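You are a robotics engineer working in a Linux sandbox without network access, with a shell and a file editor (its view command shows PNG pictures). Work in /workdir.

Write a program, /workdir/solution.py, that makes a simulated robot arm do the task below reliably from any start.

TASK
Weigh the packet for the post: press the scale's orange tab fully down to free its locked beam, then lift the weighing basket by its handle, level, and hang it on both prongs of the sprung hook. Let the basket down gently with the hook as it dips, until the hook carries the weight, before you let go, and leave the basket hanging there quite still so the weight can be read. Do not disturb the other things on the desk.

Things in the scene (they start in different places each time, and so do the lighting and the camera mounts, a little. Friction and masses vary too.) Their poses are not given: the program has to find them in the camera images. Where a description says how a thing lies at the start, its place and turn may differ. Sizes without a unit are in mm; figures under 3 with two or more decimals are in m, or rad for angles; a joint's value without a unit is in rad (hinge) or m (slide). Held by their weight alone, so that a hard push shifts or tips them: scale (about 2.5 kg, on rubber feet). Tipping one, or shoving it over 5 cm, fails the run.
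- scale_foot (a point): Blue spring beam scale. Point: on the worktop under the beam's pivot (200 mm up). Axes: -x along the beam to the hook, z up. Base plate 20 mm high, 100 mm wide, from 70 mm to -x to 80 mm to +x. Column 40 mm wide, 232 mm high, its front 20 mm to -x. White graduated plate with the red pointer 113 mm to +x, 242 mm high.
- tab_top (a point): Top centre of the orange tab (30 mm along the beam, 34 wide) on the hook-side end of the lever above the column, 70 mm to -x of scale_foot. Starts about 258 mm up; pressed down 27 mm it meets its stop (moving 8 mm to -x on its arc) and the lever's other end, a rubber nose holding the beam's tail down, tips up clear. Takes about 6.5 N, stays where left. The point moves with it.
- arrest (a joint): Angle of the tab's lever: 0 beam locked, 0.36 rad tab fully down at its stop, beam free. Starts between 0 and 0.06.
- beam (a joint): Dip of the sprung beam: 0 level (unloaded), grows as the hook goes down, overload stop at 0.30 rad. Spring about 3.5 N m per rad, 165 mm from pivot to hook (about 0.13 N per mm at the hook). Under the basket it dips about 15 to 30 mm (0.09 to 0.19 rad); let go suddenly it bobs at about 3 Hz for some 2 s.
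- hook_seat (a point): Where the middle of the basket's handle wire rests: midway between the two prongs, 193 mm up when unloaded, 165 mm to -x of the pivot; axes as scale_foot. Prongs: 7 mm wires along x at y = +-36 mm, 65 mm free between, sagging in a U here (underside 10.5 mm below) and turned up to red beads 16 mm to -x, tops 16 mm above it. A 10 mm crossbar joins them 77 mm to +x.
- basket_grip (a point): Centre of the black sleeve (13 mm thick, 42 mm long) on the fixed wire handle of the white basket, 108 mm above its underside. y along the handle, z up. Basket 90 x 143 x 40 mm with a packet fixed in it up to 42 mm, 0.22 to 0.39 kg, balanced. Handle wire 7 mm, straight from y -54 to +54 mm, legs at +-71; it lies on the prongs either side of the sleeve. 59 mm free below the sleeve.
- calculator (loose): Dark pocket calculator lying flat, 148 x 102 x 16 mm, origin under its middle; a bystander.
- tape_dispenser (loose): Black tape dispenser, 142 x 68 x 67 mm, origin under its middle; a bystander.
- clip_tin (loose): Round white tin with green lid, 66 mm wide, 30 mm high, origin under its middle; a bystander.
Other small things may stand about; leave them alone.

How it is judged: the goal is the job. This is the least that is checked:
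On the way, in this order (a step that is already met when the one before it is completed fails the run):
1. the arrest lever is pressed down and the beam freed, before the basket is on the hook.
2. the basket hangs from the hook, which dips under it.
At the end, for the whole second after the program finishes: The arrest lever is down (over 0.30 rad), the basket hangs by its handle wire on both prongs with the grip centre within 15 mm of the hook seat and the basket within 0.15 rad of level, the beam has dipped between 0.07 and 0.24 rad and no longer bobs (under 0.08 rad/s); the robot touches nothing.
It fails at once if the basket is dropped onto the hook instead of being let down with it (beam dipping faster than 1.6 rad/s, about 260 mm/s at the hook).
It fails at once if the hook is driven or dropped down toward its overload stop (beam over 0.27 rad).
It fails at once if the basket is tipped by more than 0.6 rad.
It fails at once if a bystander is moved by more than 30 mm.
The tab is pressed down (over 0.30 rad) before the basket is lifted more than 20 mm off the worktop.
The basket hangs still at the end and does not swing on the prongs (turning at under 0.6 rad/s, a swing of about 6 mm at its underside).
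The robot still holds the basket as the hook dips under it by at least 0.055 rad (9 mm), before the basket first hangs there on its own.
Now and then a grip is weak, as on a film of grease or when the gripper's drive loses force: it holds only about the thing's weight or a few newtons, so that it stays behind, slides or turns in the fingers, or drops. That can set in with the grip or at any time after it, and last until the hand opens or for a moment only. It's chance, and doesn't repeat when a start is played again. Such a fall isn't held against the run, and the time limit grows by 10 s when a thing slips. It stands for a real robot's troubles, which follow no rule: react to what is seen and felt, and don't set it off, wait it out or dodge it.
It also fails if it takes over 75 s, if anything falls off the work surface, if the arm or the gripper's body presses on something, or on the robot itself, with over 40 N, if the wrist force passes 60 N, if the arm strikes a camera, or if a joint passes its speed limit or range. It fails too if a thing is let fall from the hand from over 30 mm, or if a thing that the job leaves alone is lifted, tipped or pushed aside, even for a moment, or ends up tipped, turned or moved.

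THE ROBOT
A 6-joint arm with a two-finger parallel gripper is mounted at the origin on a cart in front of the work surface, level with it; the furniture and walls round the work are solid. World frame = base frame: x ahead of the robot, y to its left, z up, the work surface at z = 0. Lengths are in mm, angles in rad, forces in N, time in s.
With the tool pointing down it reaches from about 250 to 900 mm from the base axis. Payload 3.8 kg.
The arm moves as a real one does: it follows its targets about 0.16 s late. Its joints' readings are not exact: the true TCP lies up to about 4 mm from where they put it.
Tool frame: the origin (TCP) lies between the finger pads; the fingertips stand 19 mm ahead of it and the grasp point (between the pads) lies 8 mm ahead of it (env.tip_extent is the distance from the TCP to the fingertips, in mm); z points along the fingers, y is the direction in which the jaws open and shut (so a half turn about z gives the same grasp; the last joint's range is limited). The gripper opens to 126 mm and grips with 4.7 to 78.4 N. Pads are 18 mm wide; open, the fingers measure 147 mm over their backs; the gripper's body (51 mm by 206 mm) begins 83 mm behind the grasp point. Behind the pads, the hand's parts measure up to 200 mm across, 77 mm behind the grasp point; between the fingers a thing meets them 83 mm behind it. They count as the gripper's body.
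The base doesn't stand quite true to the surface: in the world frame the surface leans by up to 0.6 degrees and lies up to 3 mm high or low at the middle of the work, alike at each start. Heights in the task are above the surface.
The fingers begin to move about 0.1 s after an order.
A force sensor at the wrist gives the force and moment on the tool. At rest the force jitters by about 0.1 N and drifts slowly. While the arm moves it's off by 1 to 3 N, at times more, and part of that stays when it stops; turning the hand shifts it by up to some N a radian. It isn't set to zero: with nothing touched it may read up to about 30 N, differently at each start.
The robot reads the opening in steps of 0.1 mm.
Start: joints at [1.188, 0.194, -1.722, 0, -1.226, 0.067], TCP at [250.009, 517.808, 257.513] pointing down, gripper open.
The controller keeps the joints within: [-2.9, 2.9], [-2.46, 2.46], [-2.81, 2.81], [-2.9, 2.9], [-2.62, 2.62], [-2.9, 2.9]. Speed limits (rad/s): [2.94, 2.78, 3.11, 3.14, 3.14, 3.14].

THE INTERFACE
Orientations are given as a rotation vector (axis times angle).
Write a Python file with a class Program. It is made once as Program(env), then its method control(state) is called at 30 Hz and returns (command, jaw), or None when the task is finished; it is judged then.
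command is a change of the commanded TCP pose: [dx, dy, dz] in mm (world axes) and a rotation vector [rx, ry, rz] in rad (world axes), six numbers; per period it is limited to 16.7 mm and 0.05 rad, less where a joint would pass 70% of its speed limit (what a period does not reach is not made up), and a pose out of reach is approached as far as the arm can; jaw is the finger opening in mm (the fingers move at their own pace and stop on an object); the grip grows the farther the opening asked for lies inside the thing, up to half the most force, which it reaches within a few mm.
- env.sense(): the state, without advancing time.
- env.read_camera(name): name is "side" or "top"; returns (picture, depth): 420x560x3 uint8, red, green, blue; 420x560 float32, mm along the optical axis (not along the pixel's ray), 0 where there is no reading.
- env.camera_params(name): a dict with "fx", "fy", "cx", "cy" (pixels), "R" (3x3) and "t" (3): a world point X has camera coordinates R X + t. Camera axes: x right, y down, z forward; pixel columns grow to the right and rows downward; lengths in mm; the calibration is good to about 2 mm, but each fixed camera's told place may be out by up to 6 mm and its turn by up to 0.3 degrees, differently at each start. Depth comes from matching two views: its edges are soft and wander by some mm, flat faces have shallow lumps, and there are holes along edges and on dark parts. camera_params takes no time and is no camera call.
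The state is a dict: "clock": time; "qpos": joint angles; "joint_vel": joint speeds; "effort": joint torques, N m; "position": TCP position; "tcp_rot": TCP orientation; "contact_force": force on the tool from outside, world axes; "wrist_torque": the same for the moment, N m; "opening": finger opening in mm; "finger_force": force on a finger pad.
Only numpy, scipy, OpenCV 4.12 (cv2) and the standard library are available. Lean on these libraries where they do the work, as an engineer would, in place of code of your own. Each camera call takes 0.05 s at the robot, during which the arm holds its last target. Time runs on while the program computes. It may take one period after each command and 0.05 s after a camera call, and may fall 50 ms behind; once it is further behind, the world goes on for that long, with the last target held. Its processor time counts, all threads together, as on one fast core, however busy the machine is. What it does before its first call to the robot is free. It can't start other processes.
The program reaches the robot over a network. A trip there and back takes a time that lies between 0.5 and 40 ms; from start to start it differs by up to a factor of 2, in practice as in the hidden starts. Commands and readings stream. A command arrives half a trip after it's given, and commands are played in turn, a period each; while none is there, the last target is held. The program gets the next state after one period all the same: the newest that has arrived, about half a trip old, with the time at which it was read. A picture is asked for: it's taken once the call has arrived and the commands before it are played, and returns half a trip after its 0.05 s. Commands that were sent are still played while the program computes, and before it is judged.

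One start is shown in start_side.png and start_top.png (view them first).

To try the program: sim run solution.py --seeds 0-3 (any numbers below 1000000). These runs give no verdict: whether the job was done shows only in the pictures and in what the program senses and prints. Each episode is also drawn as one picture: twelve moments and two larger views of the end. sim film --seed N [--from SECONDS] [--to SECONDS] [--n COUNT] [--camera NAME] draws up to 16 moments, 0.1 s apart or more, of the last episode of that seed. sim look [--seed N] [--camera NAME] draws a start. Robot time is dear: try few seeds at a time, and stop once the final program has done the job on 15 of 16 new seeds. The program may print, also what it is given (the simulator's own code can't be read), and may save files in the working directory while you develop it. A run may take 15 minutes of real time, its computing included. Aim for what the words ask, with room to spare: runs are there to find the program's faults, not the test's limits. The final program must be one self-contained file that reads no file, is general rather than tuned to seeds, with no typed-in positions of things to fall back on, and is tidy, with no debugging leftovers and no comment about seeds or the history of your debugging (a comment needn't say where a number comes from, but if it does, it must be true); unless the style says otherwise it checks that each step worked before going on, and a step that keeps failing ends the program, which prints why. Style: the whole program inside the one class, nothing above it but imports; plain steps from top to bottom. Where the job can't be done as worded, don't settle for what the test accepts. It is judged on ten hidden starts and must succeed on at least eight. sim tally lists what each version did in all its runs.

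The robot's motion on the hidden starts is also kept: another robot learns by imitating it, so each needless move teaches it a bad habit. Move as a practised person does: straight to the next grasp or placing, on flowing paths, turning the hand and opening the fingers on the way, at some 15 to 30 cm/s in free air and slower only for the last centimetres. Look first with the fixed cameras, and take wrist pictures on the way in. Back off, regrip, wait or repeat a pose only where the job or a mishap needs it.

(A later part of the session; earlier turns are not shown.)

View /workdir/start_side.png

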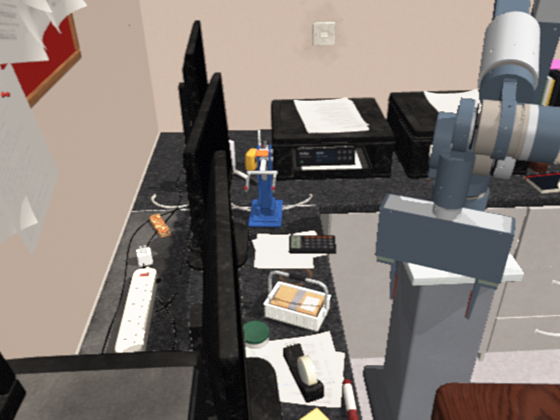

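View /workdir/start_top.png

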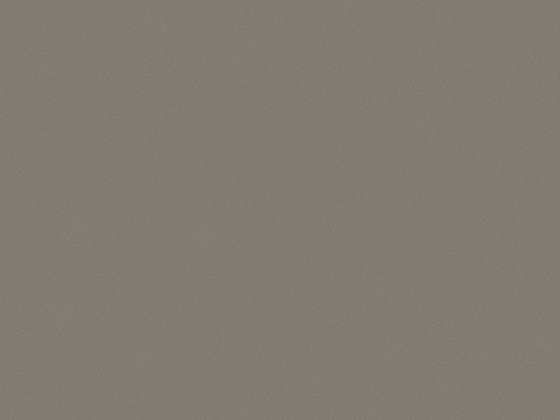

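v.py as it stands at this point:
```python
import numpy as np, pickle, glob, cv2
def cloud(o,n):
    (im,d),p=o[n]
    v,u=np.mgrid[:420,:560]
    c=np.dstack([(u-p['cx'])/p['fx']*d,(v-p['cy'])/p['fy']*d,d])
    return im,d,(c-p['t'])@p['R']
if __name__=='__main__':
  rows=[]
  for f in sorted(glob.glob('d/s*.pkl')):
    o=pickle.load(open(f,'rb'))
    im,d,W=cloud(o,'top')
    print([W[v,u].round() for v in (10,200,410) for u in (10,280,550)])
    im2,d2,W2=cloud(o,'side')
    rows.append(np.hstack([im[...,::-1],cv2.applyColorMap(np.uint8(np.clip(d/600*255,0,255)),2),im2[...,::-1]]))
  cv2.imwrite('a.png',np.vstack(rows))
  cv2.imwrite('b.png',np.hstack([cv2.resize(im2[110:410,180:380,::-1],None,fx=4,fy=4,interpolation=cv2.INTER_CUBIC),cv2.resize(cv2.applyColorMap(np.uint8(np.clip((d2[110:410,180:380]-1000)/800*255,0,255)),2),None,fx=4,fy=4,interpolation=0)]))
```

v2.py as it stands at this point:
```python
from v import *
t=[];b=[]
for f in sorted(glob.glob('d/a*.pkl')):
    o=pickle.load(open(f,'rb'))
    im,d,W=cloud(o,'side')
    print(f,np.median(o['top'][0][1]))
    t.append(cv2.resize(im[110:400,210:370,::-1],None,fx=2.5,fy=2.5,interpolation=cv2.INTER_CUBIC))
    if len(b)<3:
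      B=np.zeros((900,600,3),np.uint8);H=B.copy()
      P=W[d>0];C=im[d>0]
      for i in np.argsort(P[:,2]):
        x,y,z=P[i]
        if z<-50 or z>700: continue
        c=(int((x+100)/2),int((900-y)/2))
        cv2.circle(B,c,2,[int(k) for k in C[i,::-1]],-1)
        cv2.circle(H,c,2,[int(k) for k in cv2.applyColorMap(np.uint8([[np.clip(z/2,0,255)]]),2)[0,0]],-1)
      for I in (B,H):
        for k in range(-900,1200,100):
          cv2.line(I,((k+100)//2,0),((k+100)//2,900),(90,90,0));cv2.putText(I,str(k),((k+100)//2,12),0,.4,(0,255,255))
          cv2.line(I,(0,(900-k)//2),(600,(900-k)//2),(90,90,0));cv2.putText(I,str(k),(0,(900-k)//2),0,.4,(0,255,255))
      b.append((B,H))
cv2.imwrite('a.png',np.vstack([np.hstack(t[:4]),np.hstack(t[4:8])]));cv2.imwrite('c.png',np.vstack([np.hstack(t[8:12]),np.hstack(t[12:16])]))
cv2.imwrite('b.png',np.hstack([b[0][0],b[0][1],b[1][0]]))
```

```bash
cd /workdir; sed -i 's/cv2.applyColorMap(np.uint8(\[\[np.clip(z\/2,0,255)\]\]),2)\[0,0\]/LUT[int(min(max(z\/2,0),255))]/; s/^t=\[\];b=\[\]/t=[];b=[];LUT=cv2.applyColorMap(np.arange(256,dtype=np.uint8)[None],2)[0]/' v2.py; time timeout 120 python3 v2.py
```

View /workdir/a.png

View /workdir/c.png

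View /workdir/b.png

```text
d/a00.pkl 315.00305
d/a01.pkl 286.33698
d/a02.pkl 282.8052
d/a03.pkl 289.43933
d/a04.pkl 308.54388
d/a05.pkl 321.43634
d/a06.pkl 321.59933
d/a07.pkl 277.35028
d/a08.pkl 322.68207
d/a09.pkl 300.7897
d/a10.pkl 317.36115
d/a11.pkl 286.96997
d/a12.pkl 291.86853
d/a13.pkl 324.58466
d/a14.pkl 293.95355
d/a15.pkl 291.78238

real	0m10.266s
user	0m8.601s
sys	0m1.185s
```

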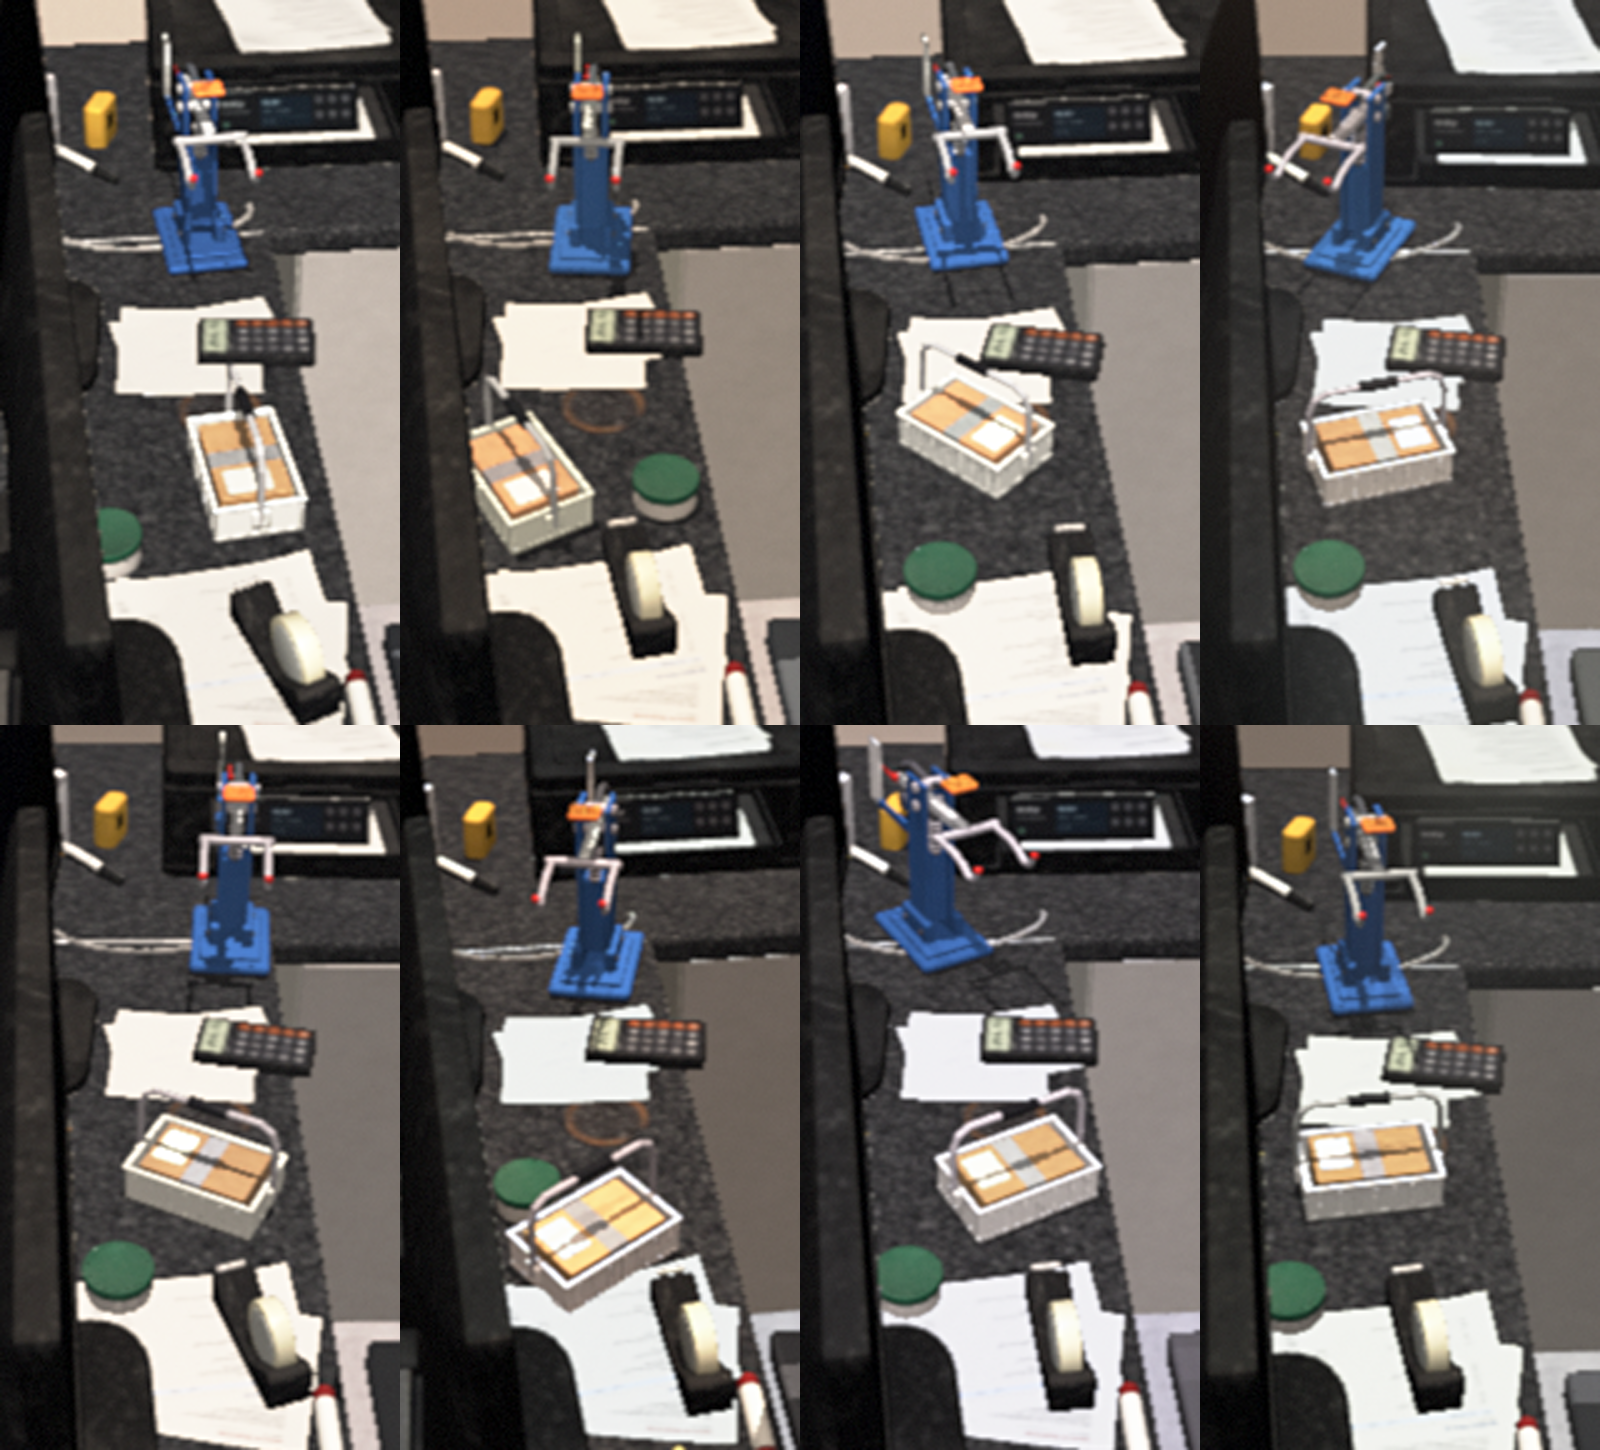

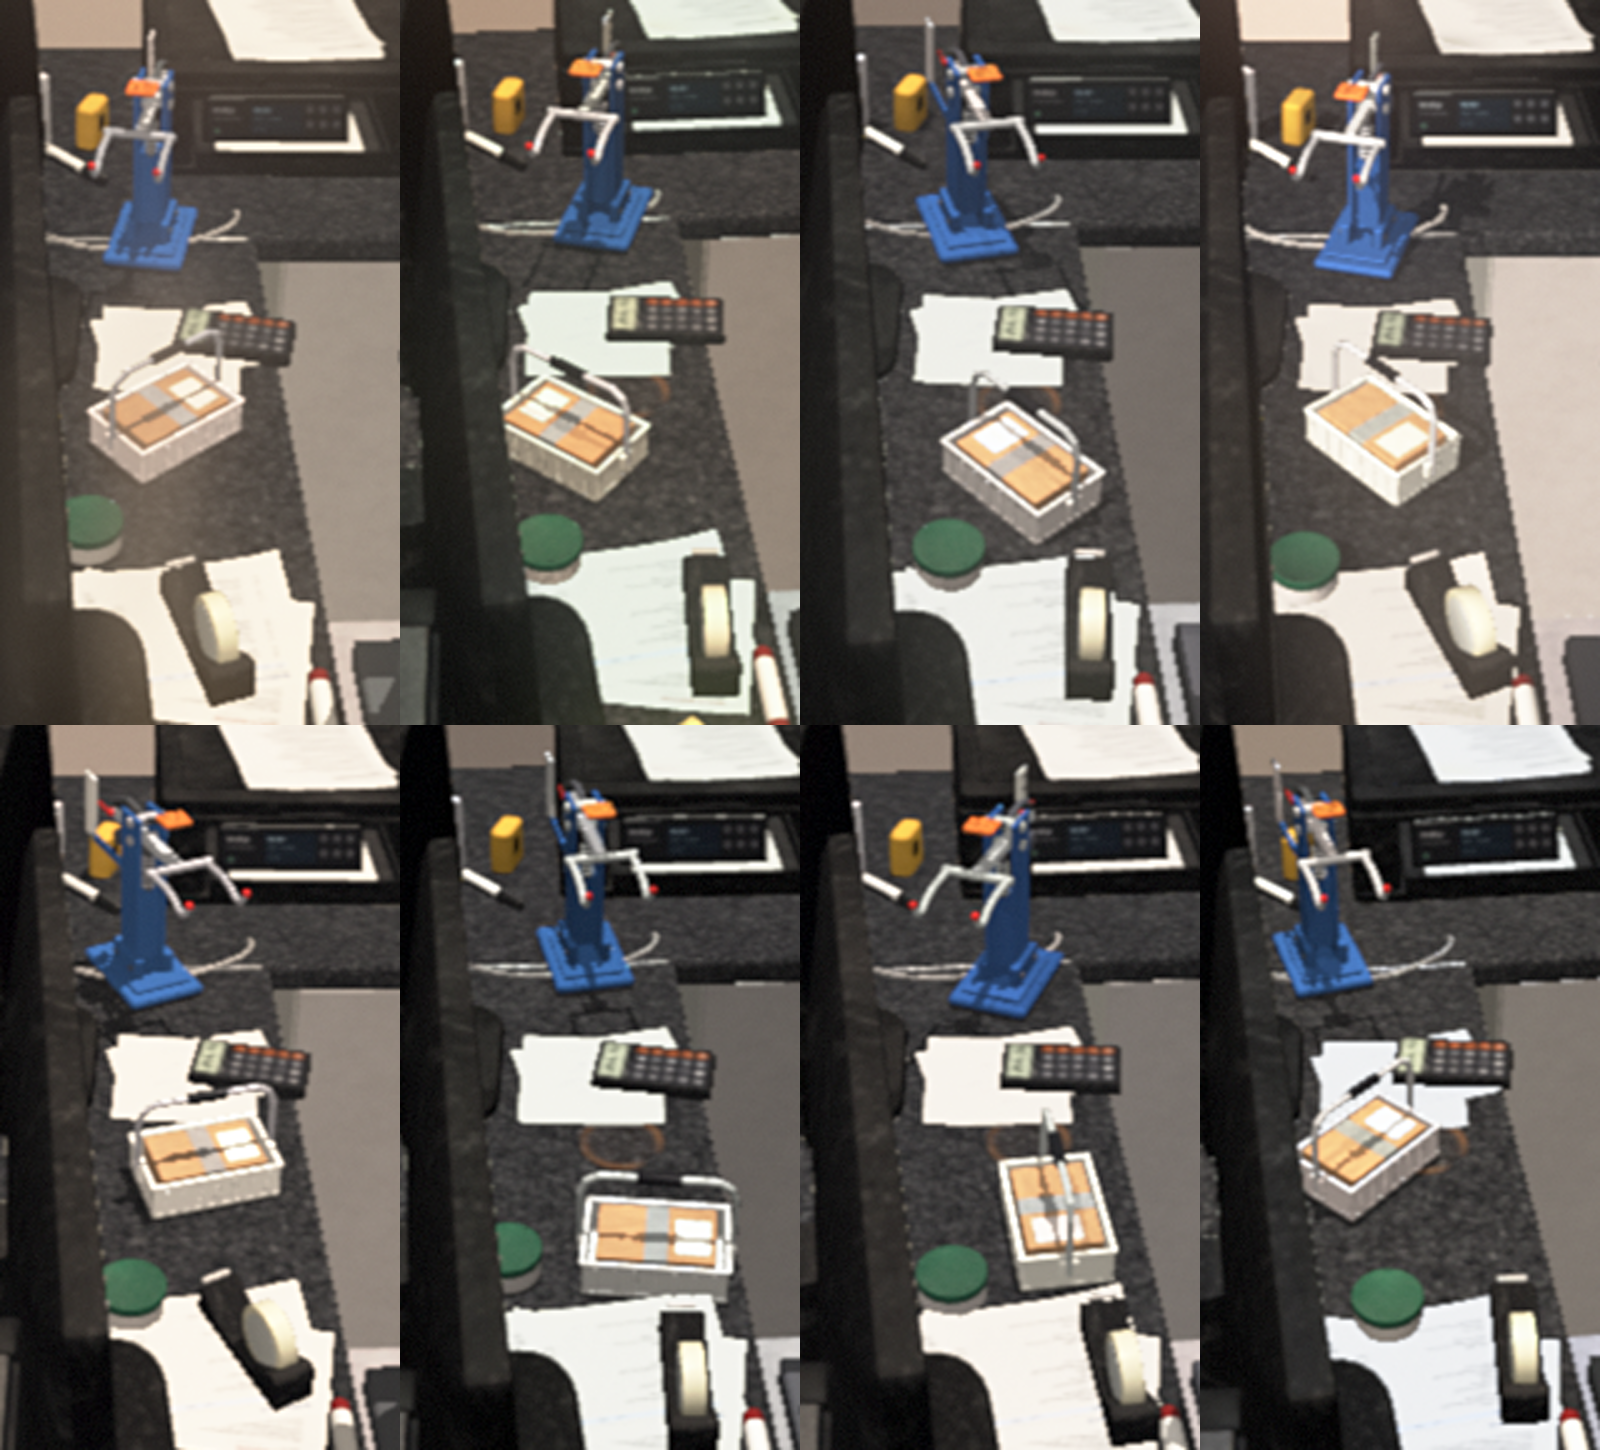

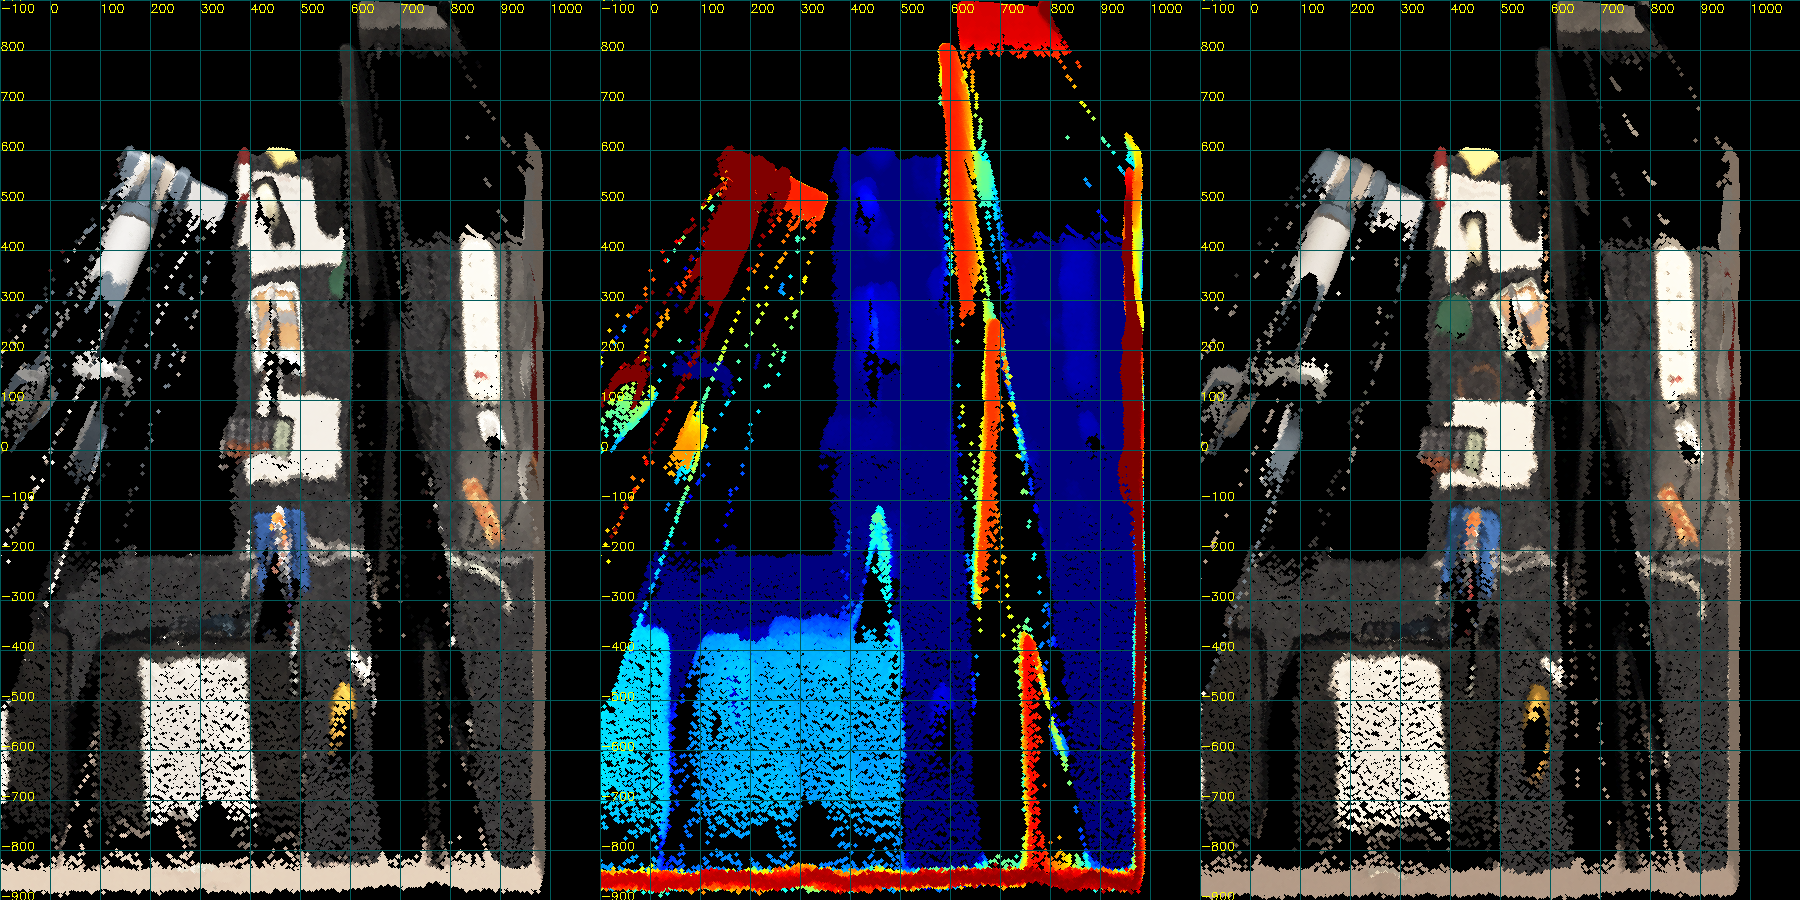

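```bash
cd /workdir; cat > v3.py <<'E'
from v import *
from scipy.spatial.transform import Rotation as Ro
t=[];s=[]
for f in sorted(glob.glob('d/a*.pkl')):
    o=pickle.load(open(f,'rb'))
    im,d,W=cloud(o,'side')
    m=(d>0)&(abs(W[...,2])<15)&(W[...,0]>380)&(W[...,0]<600)&(W[...,1]>-330)&(W[...,1]<560)
    P=W[m];A=np.c_[P[:,0]-480,P[:,1]-50,np.ones(len(P))];k=np.ones(len(P),bool)
    for th in (8,5,4,3,3):
        c=np.linalg.lstsq(A[k],P[k,2],rcond=None)[0];k=abs(A@c-P[:,2])<th
    r=P[:,2]-A@c
    # gripper face
    st=o['st'];R=Ro.from_rotvec(st['tcp_rot']).as_matrix()
    T=(W-st['position'])@R
    g=(d>0)&(abs(T[...,1])<80)&(T[...,2]<-90)&(T[...,2]>-140)&(abs(T[...,0])<50)
    print(f,np.degrees(c[:2]).round(2),c[2].round(1),r[k].std().round(2),k.mean().round(2),'face',np.median(T[g],0).round(1),T[g][:,0].std().round(1))
    t.append(cv2.resize(im[170:340,365:535,::-1],None,fx=4.7,fy=4.7,interpolation=cv2.INTER_CUBIC))
    if len(s)<4:
      h=W[...,2]-(c[0]*(W[...,0]-480)+c[1]*(W[...,1]-50)+c[2])
      s.append(cv2.resize(cv2.applyColorMap(np.uint8(np.clip(h[110:420,190:380]*12+128,0,255)),2),None,fx=2.1,fy=2.1,interpolation=0))
print(R.round(3))
cv2.imwrite('a.png',np.vstack([np.hstack(t[:2]),np.hstack(t[7:9])]));cv2.imwrite('b.png',np.hstack(s))
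E
timeout 100 python3 v3.py
```

View /workdir/a.png

View /workdir/b.png

```text
d/a00.pkl [-0.34  0.35] -6.6 1.67 0.45 face [  32.2   -2.6 -115.3] 1.7
d/a01.pkl [0.88 0.42] -1.2 1.69 0.46 face [  24.7   -1.3 -115.8] 1.8
d/a02.pkl [-0.76  0.24] -1.5 1.61 0.53 face [  31.7   -4.  -115.8] 2.1
d/a03.pkl [0.42 0.55] -4.3 1.67 0.42 face [  25.3   -2.1 -114.7] 2.0
d/a04.pkl [-0.31 -0.02] 4.0 1.64 0.5 face [  27.3   -4.8 -117.1] 1.8
d/a05.pkl [0.35 0.36] -1.2 1.62 0.51 face [  24.2   -0.4 -116.5] 1.9
d/a06.pkl [0.66 0.24] -5.7 1.65 0.46 face [  27.1   -3.9 -116.4] 1.7
d/a07.pkl [0.39 0.19] 6.8 1.64 0.59 face [  33.1   -4.  -117.1] 1.9
d/a08.pkl [0.59 0.33] -3.5 1.64 0.47 face [  31.4   -5.7 -116.2] 2.1
d/a09.pkl [0.44 0.21] 3.9 1.66 0.54 face [  20.    -4.  -117.1] 2.0
d/a10.pkl [0.32 0.46] -8.4 1.65 0.41 face [  29.6   -3.  -115.8] 1.4
d/a11.pkl [-0.31  0.23] 1.7 1.65 0.51 face [  27.9   -4.1 -116.2] 1.6
d/a12.pkl [0.99 0.2 ] 2.8 1.68 0.5 face [  27.9   -3.5 -115.6] 1.7
d/a13.pkl [-0.59  0.11] -0.8 1.65 0.49 face [  25.8   -2.2 -115.9] 1.8
d/a14.pkl [-0.69  0.27] 2.9 1.65 0.48 face [  25.9   -2.8 -117.1] 1.7
d/a15.pkl [0.76 0.3 ] -0.1 1.61 0.56 face [  30.1   -4.4 -116.3] 1.7
[[ 0.435  0.901 -0.001]
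 [ 0.901 -0.435 -0.002]
 [-0.002  0.    -1.   ]]
```

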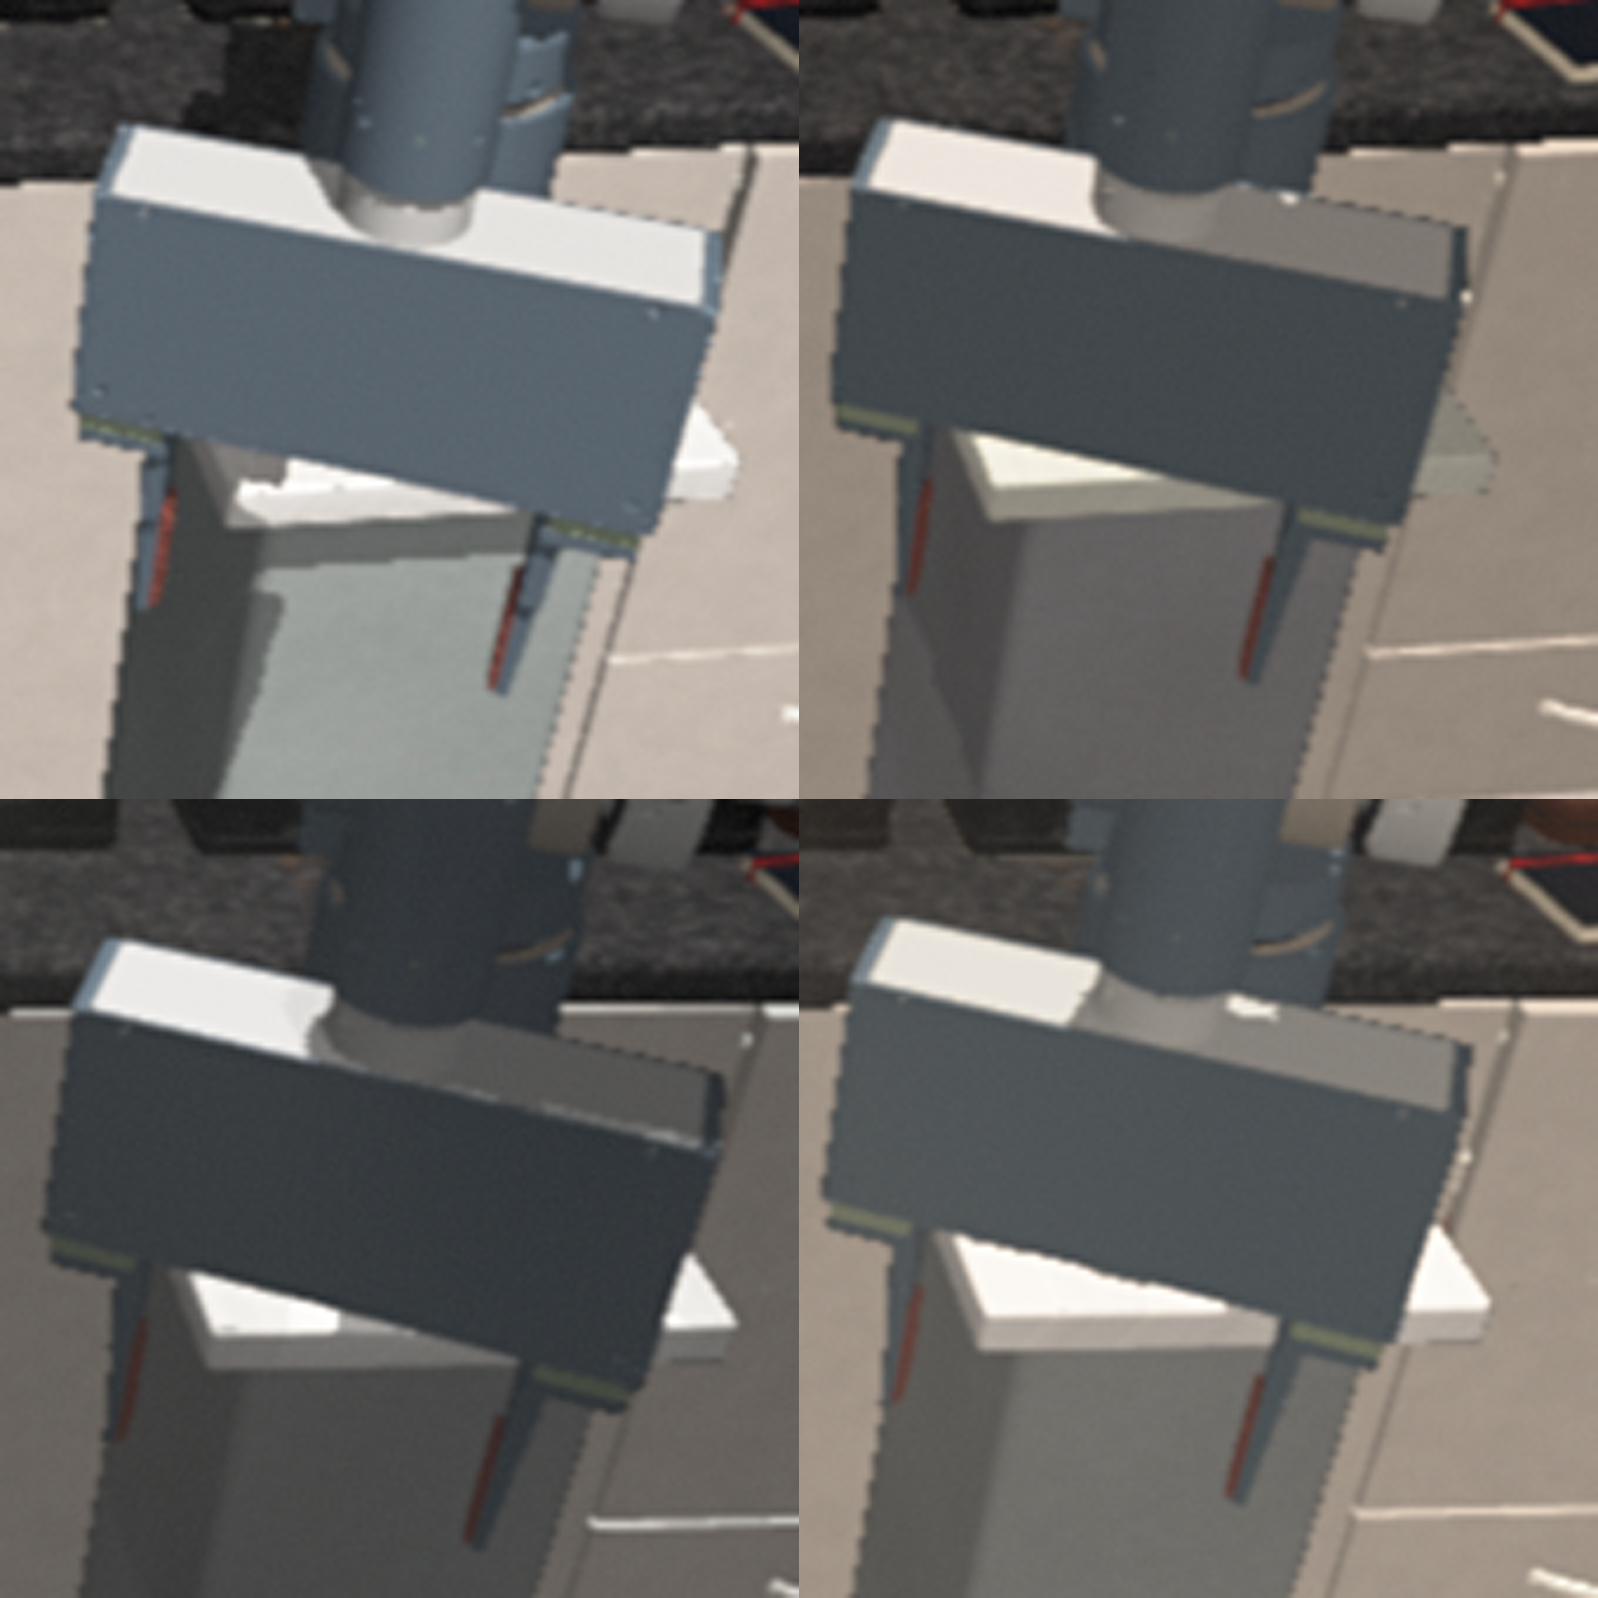

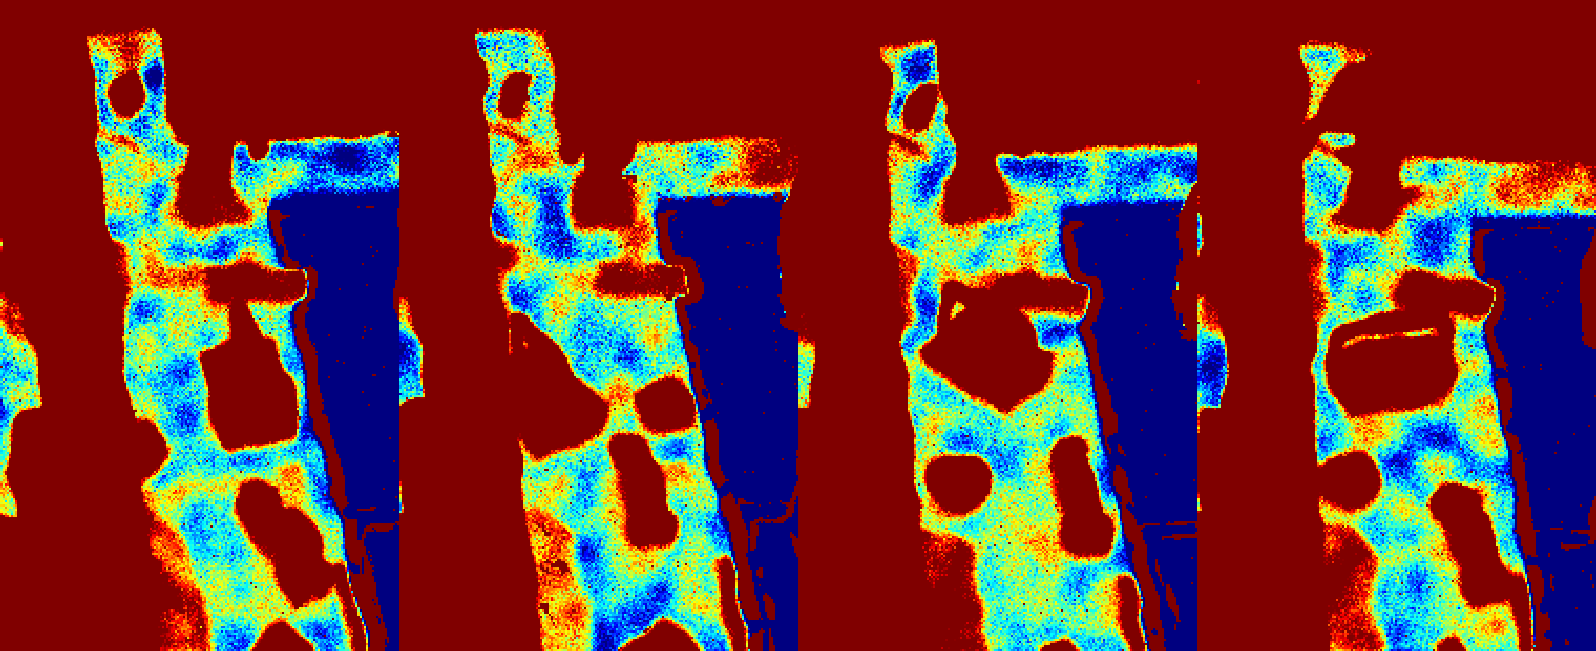

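```bash
cd /workdir; cat > p1.py <<'E'
from v import *
from scipy import ndimage as ni, optimize as op
def proj(p,X):
    c=X@p['R'].T+p['t']; return np.stack([c[...,0]/c[...,2]*p['fx']+p['cx'],c[...,1]/c[...,2]*p['fy']+p['cy']],-1)
def hit(p,uv,z):
    uv=np.asarray(uv,float);C=-p['R'].T@p['t'];r=np.stack([(uv[...,0]-p['cx'])/p['fx'],(uv[...,1]-p['cy'])/p['fy'],np.ones(uv.shape[:-1])],-1)@p['R']
    return C+r*((z-C[2])/r[...,2])[...,None]
T=[];S=[]
for f in sorted(glob.glob('d/a*.pkl')):
    o=pickle.load(open(f,'rb'));p=o['side'][1]
    im,d,W=cloud(o,'side')
    m=(d>0)&(abs(W[...,2])<15)&(W[...,0]>380)&(W[...,0]<600)&(W[...,1]>-330)&(W[...,1]<560)
    z0=np.median(W[m][:,2])
    hsv=cv2.cvtColor(im,cv2.COLOR_RGB2HSV)
    k=(hsv[...,0]>8)&(hsv[...,0]<24)&(hsv[...,1]>70)&(hsv[...,2]>140)&(d>0)&(abs(W[...,2]-z0-45)<20)&(W[...,0]>300)&(W[...,0]<650)&(W[...,1]>-300)
    l,n=ni.label(ni.binary_dilation(k,iterations=4));b=np.argmax(np.bincount(l[k]));v,u=np.nonzero(k&(l==b))
    P=hit(p,np.c_[u,v],z0+42)
    (cx,cy),(w,h),a=cv2.minAreaRect(np.float32(P[:,:2]));a=np.radians(a)
    if w>h: a+=np.pi/2;w,h=h,w
    print(f,z0.round(1),np.round([cx,cy,w,h,np.degrees(a)],1),np.median(im[v,u],0))
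    gy,gx=np.mgrid[-100:100:.5,-75:75:.5]
    X=np.dstack([cx+gx*np.cos(a)-gy*np.sin(a),cy+gx*np.sin(a)+gy*np.cos(a),0*gx+z0+41])
    uv=np.float32(proj(p,X));T.append(cv2.remap(im,uv[...,0],uv[...,1],cv2.INTER_CUBIC)[...,::-1])
    S.append(cv2.resize(im[125:235,225:325,::-1],None,fx=8,fy=8,interpolation=cv2.INTER_CUBIC))
T.append(np.uint8(np.mean(T,0)));T.append(np.uint8(np.median(T,0)))
cv2.imwrite('a.png',np.vstack([np.hstack(T[i:i+6]) for i in (0,6,12)]))
cv2.imwrite('b.png',np.vstack([np.hstack([S[3],S[6]]),np.hstack([S[12],S[14]])]))
M=T[-1].astype(int)
print(M[230:270,150::4].mean(0).round().tolist());print(M[200::4,90:120].mean(1).round().tolist())
E
timeout 100 python3 p1.py
```

View /workdir/a.png

View /workdir/b.png

```text
d/a00.pkl -4.7 [456.5 264.6  73.7 115.9   6.5] [230. 181. 125.]
d/a01.pkl 0.6 [552.2 265.8  75.8 120.4  24.1] [243. 185. 130.]
d/a02.pkl 0.2 [494.3 189.3  73.2 117.   46. ] [248. 202. 143.]
d/a03.pkl -1.5 [537.6 210.9  45.2  72.8  17.3] [235. 186. 131.]
d/a04.pkl 4.2 [440.3 261.3  45.8  74.  152.6] [228. 178. 127.]
d/a05.pkl 0.7 [464.5 315.2  47.1  74.7  33.2] [251. 219. 144.]
d/a06.pkl -3.7 [424.3 233.3  43.6  73.9  25.1] [233. 187. 129.]
d/a07.pkl 7.4 [467.6 201.5  44.5  71.8   8.2] [231. 186. 126.]
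d/a08.pkl -1.4 [497.1 185.1  74.5 118.9 127.8] [223. 173. 129.]
d/a09.pkl 4.8 [501.5 237.   48.1  76.1 139. ] [239. 180. 124.]
d/a10.pkl -5.6 [471.2 265.8  74.5 113.8  40.1] [243.  197.  140.5]
d/a11.pkl 3.1 [495.1 204.5  74.2 119.2  40.5] [240. 195. 141.]
d/a12.pkl 3.7 [483.7 204.5  72.8 118.5 104.7] [242. 195. 139.]
d/a13.pkl 0.2 [478.3 309.9  45.3  73.9 171.9] [241. 194. 138.]
d/a14.pkl 3.8 [445.8 279.4  74.1 117.5   3.3] [239. 191. 137.]
d/a15.pkl 1.4 [521.6 169.7  73.9 115.1 133.1] [244. 198. 136.]
[[160.0, 208.0, 244.0], [160.0, 205.0, 243.0], [159.0, 205.0, 242.0], [156.0, 205.0, 243.0], [169.0, 207.0, 242.0], [171.0, 216.0, 244.0], [173.0, 218.0, 247.0], [173.0, 219.0, 247.0], [173.0, 220.0, 247.0], [172.0, 219.0, 248.0], [173.0, 215.0, 247.0], [179.0, 210.0, 242.0], [175.0, 209.0, 235.0], [151.0, 205.0, 231.0], [140.0, 194.0, 228.0], [146.0, 197.0, 228.0], [137.0, 188.0, 229.0], [129.0, 163.0, 205.0], [150.0, 172.0, 196.0], [174.0, 185.0, 195.0], [215.0, 229.0, 232.0], [222.0, 236.0, 244.0], [189.0, 207.0, 220.0], [150.0, 172.0, 184.0], [127.0, 151.0, 165.0], [125.0, 146.0, 160.0], [127.0, 146.0, 157.0], [129.0, 147.0, 157.0], [126.0, 146.0, 157.0], [125.0, 144.0, 155.0], [124.0, 142.0, 153.0], [125.0, 142.0, 154.0], [129.0, 146.0, 159.0], [132.0, 149.0, 162.0], [126.0, 143.0, 156.0], [115.0, 133.0, 148.0], [104.0, 115.0, 123.0], [96.0, 110.0, 117.0]]
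[[154.0, 175.0, 194.0], [151.0, 174.0, 189.0], [148.0, 169.0, 199.0], [143.0, 176.0, 205.0], [139.0, 180.0, 212.0], [143.0, 184.0, 217.0], [149.0, 187.0, 221.0], [150.0, 192.0, 227.0], [145.0, 192.0, 231.0], [144.0, 194.0, 232.0], [145.0, 196.0, 233.0], [152.0, 198.0, 233.0], [155.0, 200.0, 234.0], [155.0, 200.0, 234.0], [154.0, 199.0, 235.0], [151.0, 197.0, 234.0], [143.0, 193.0, 234.0], [138.0, 187.0, 230.0], [151.0, 184.0, 223.0], [180.0, 200.0, 224.0], [202.0, 224.0, 240.0], [210.0, 230.0, 244.0], [198.0, 215.0, 237.0], [167.0, 197.0, 229.0], [151.0, 177.0, 201.0], [126.0, 152.0, 174.0], [115.0, 138.0, 163.0], [107.0, 127.0, 148.0], [105.0, 120.0, 141.0], [113.0, 131.0, 158.0], [131.0, 148.0, 164.0], [146.0, 157.0, 168.0], [164.0, 179.0, 190.0], [174.0, 194.0, 203.0], [153.0, 165.0, 172.0], [144.0, 155.0, 162.0], [141.0, 152.0, 159.0], [139.0, 150.0, 155.0], [143.0, 156.0, 163.0], [142.0, 154.0, 160.0], [137.0, 150.0, 156.0], [134.0, 143.0, 149.0], [126.0, 131.0, 136.0], [112.0, 116.0, 121.0], [85.0, 93.0, 102.0], [70.0, 76.0, 84.0], [68.0, 72.0, 81.0], [68.0, 73.0, 80.0], [68.0, 74.0, 86.0], [69.0, 77.0, 90.0]]
```

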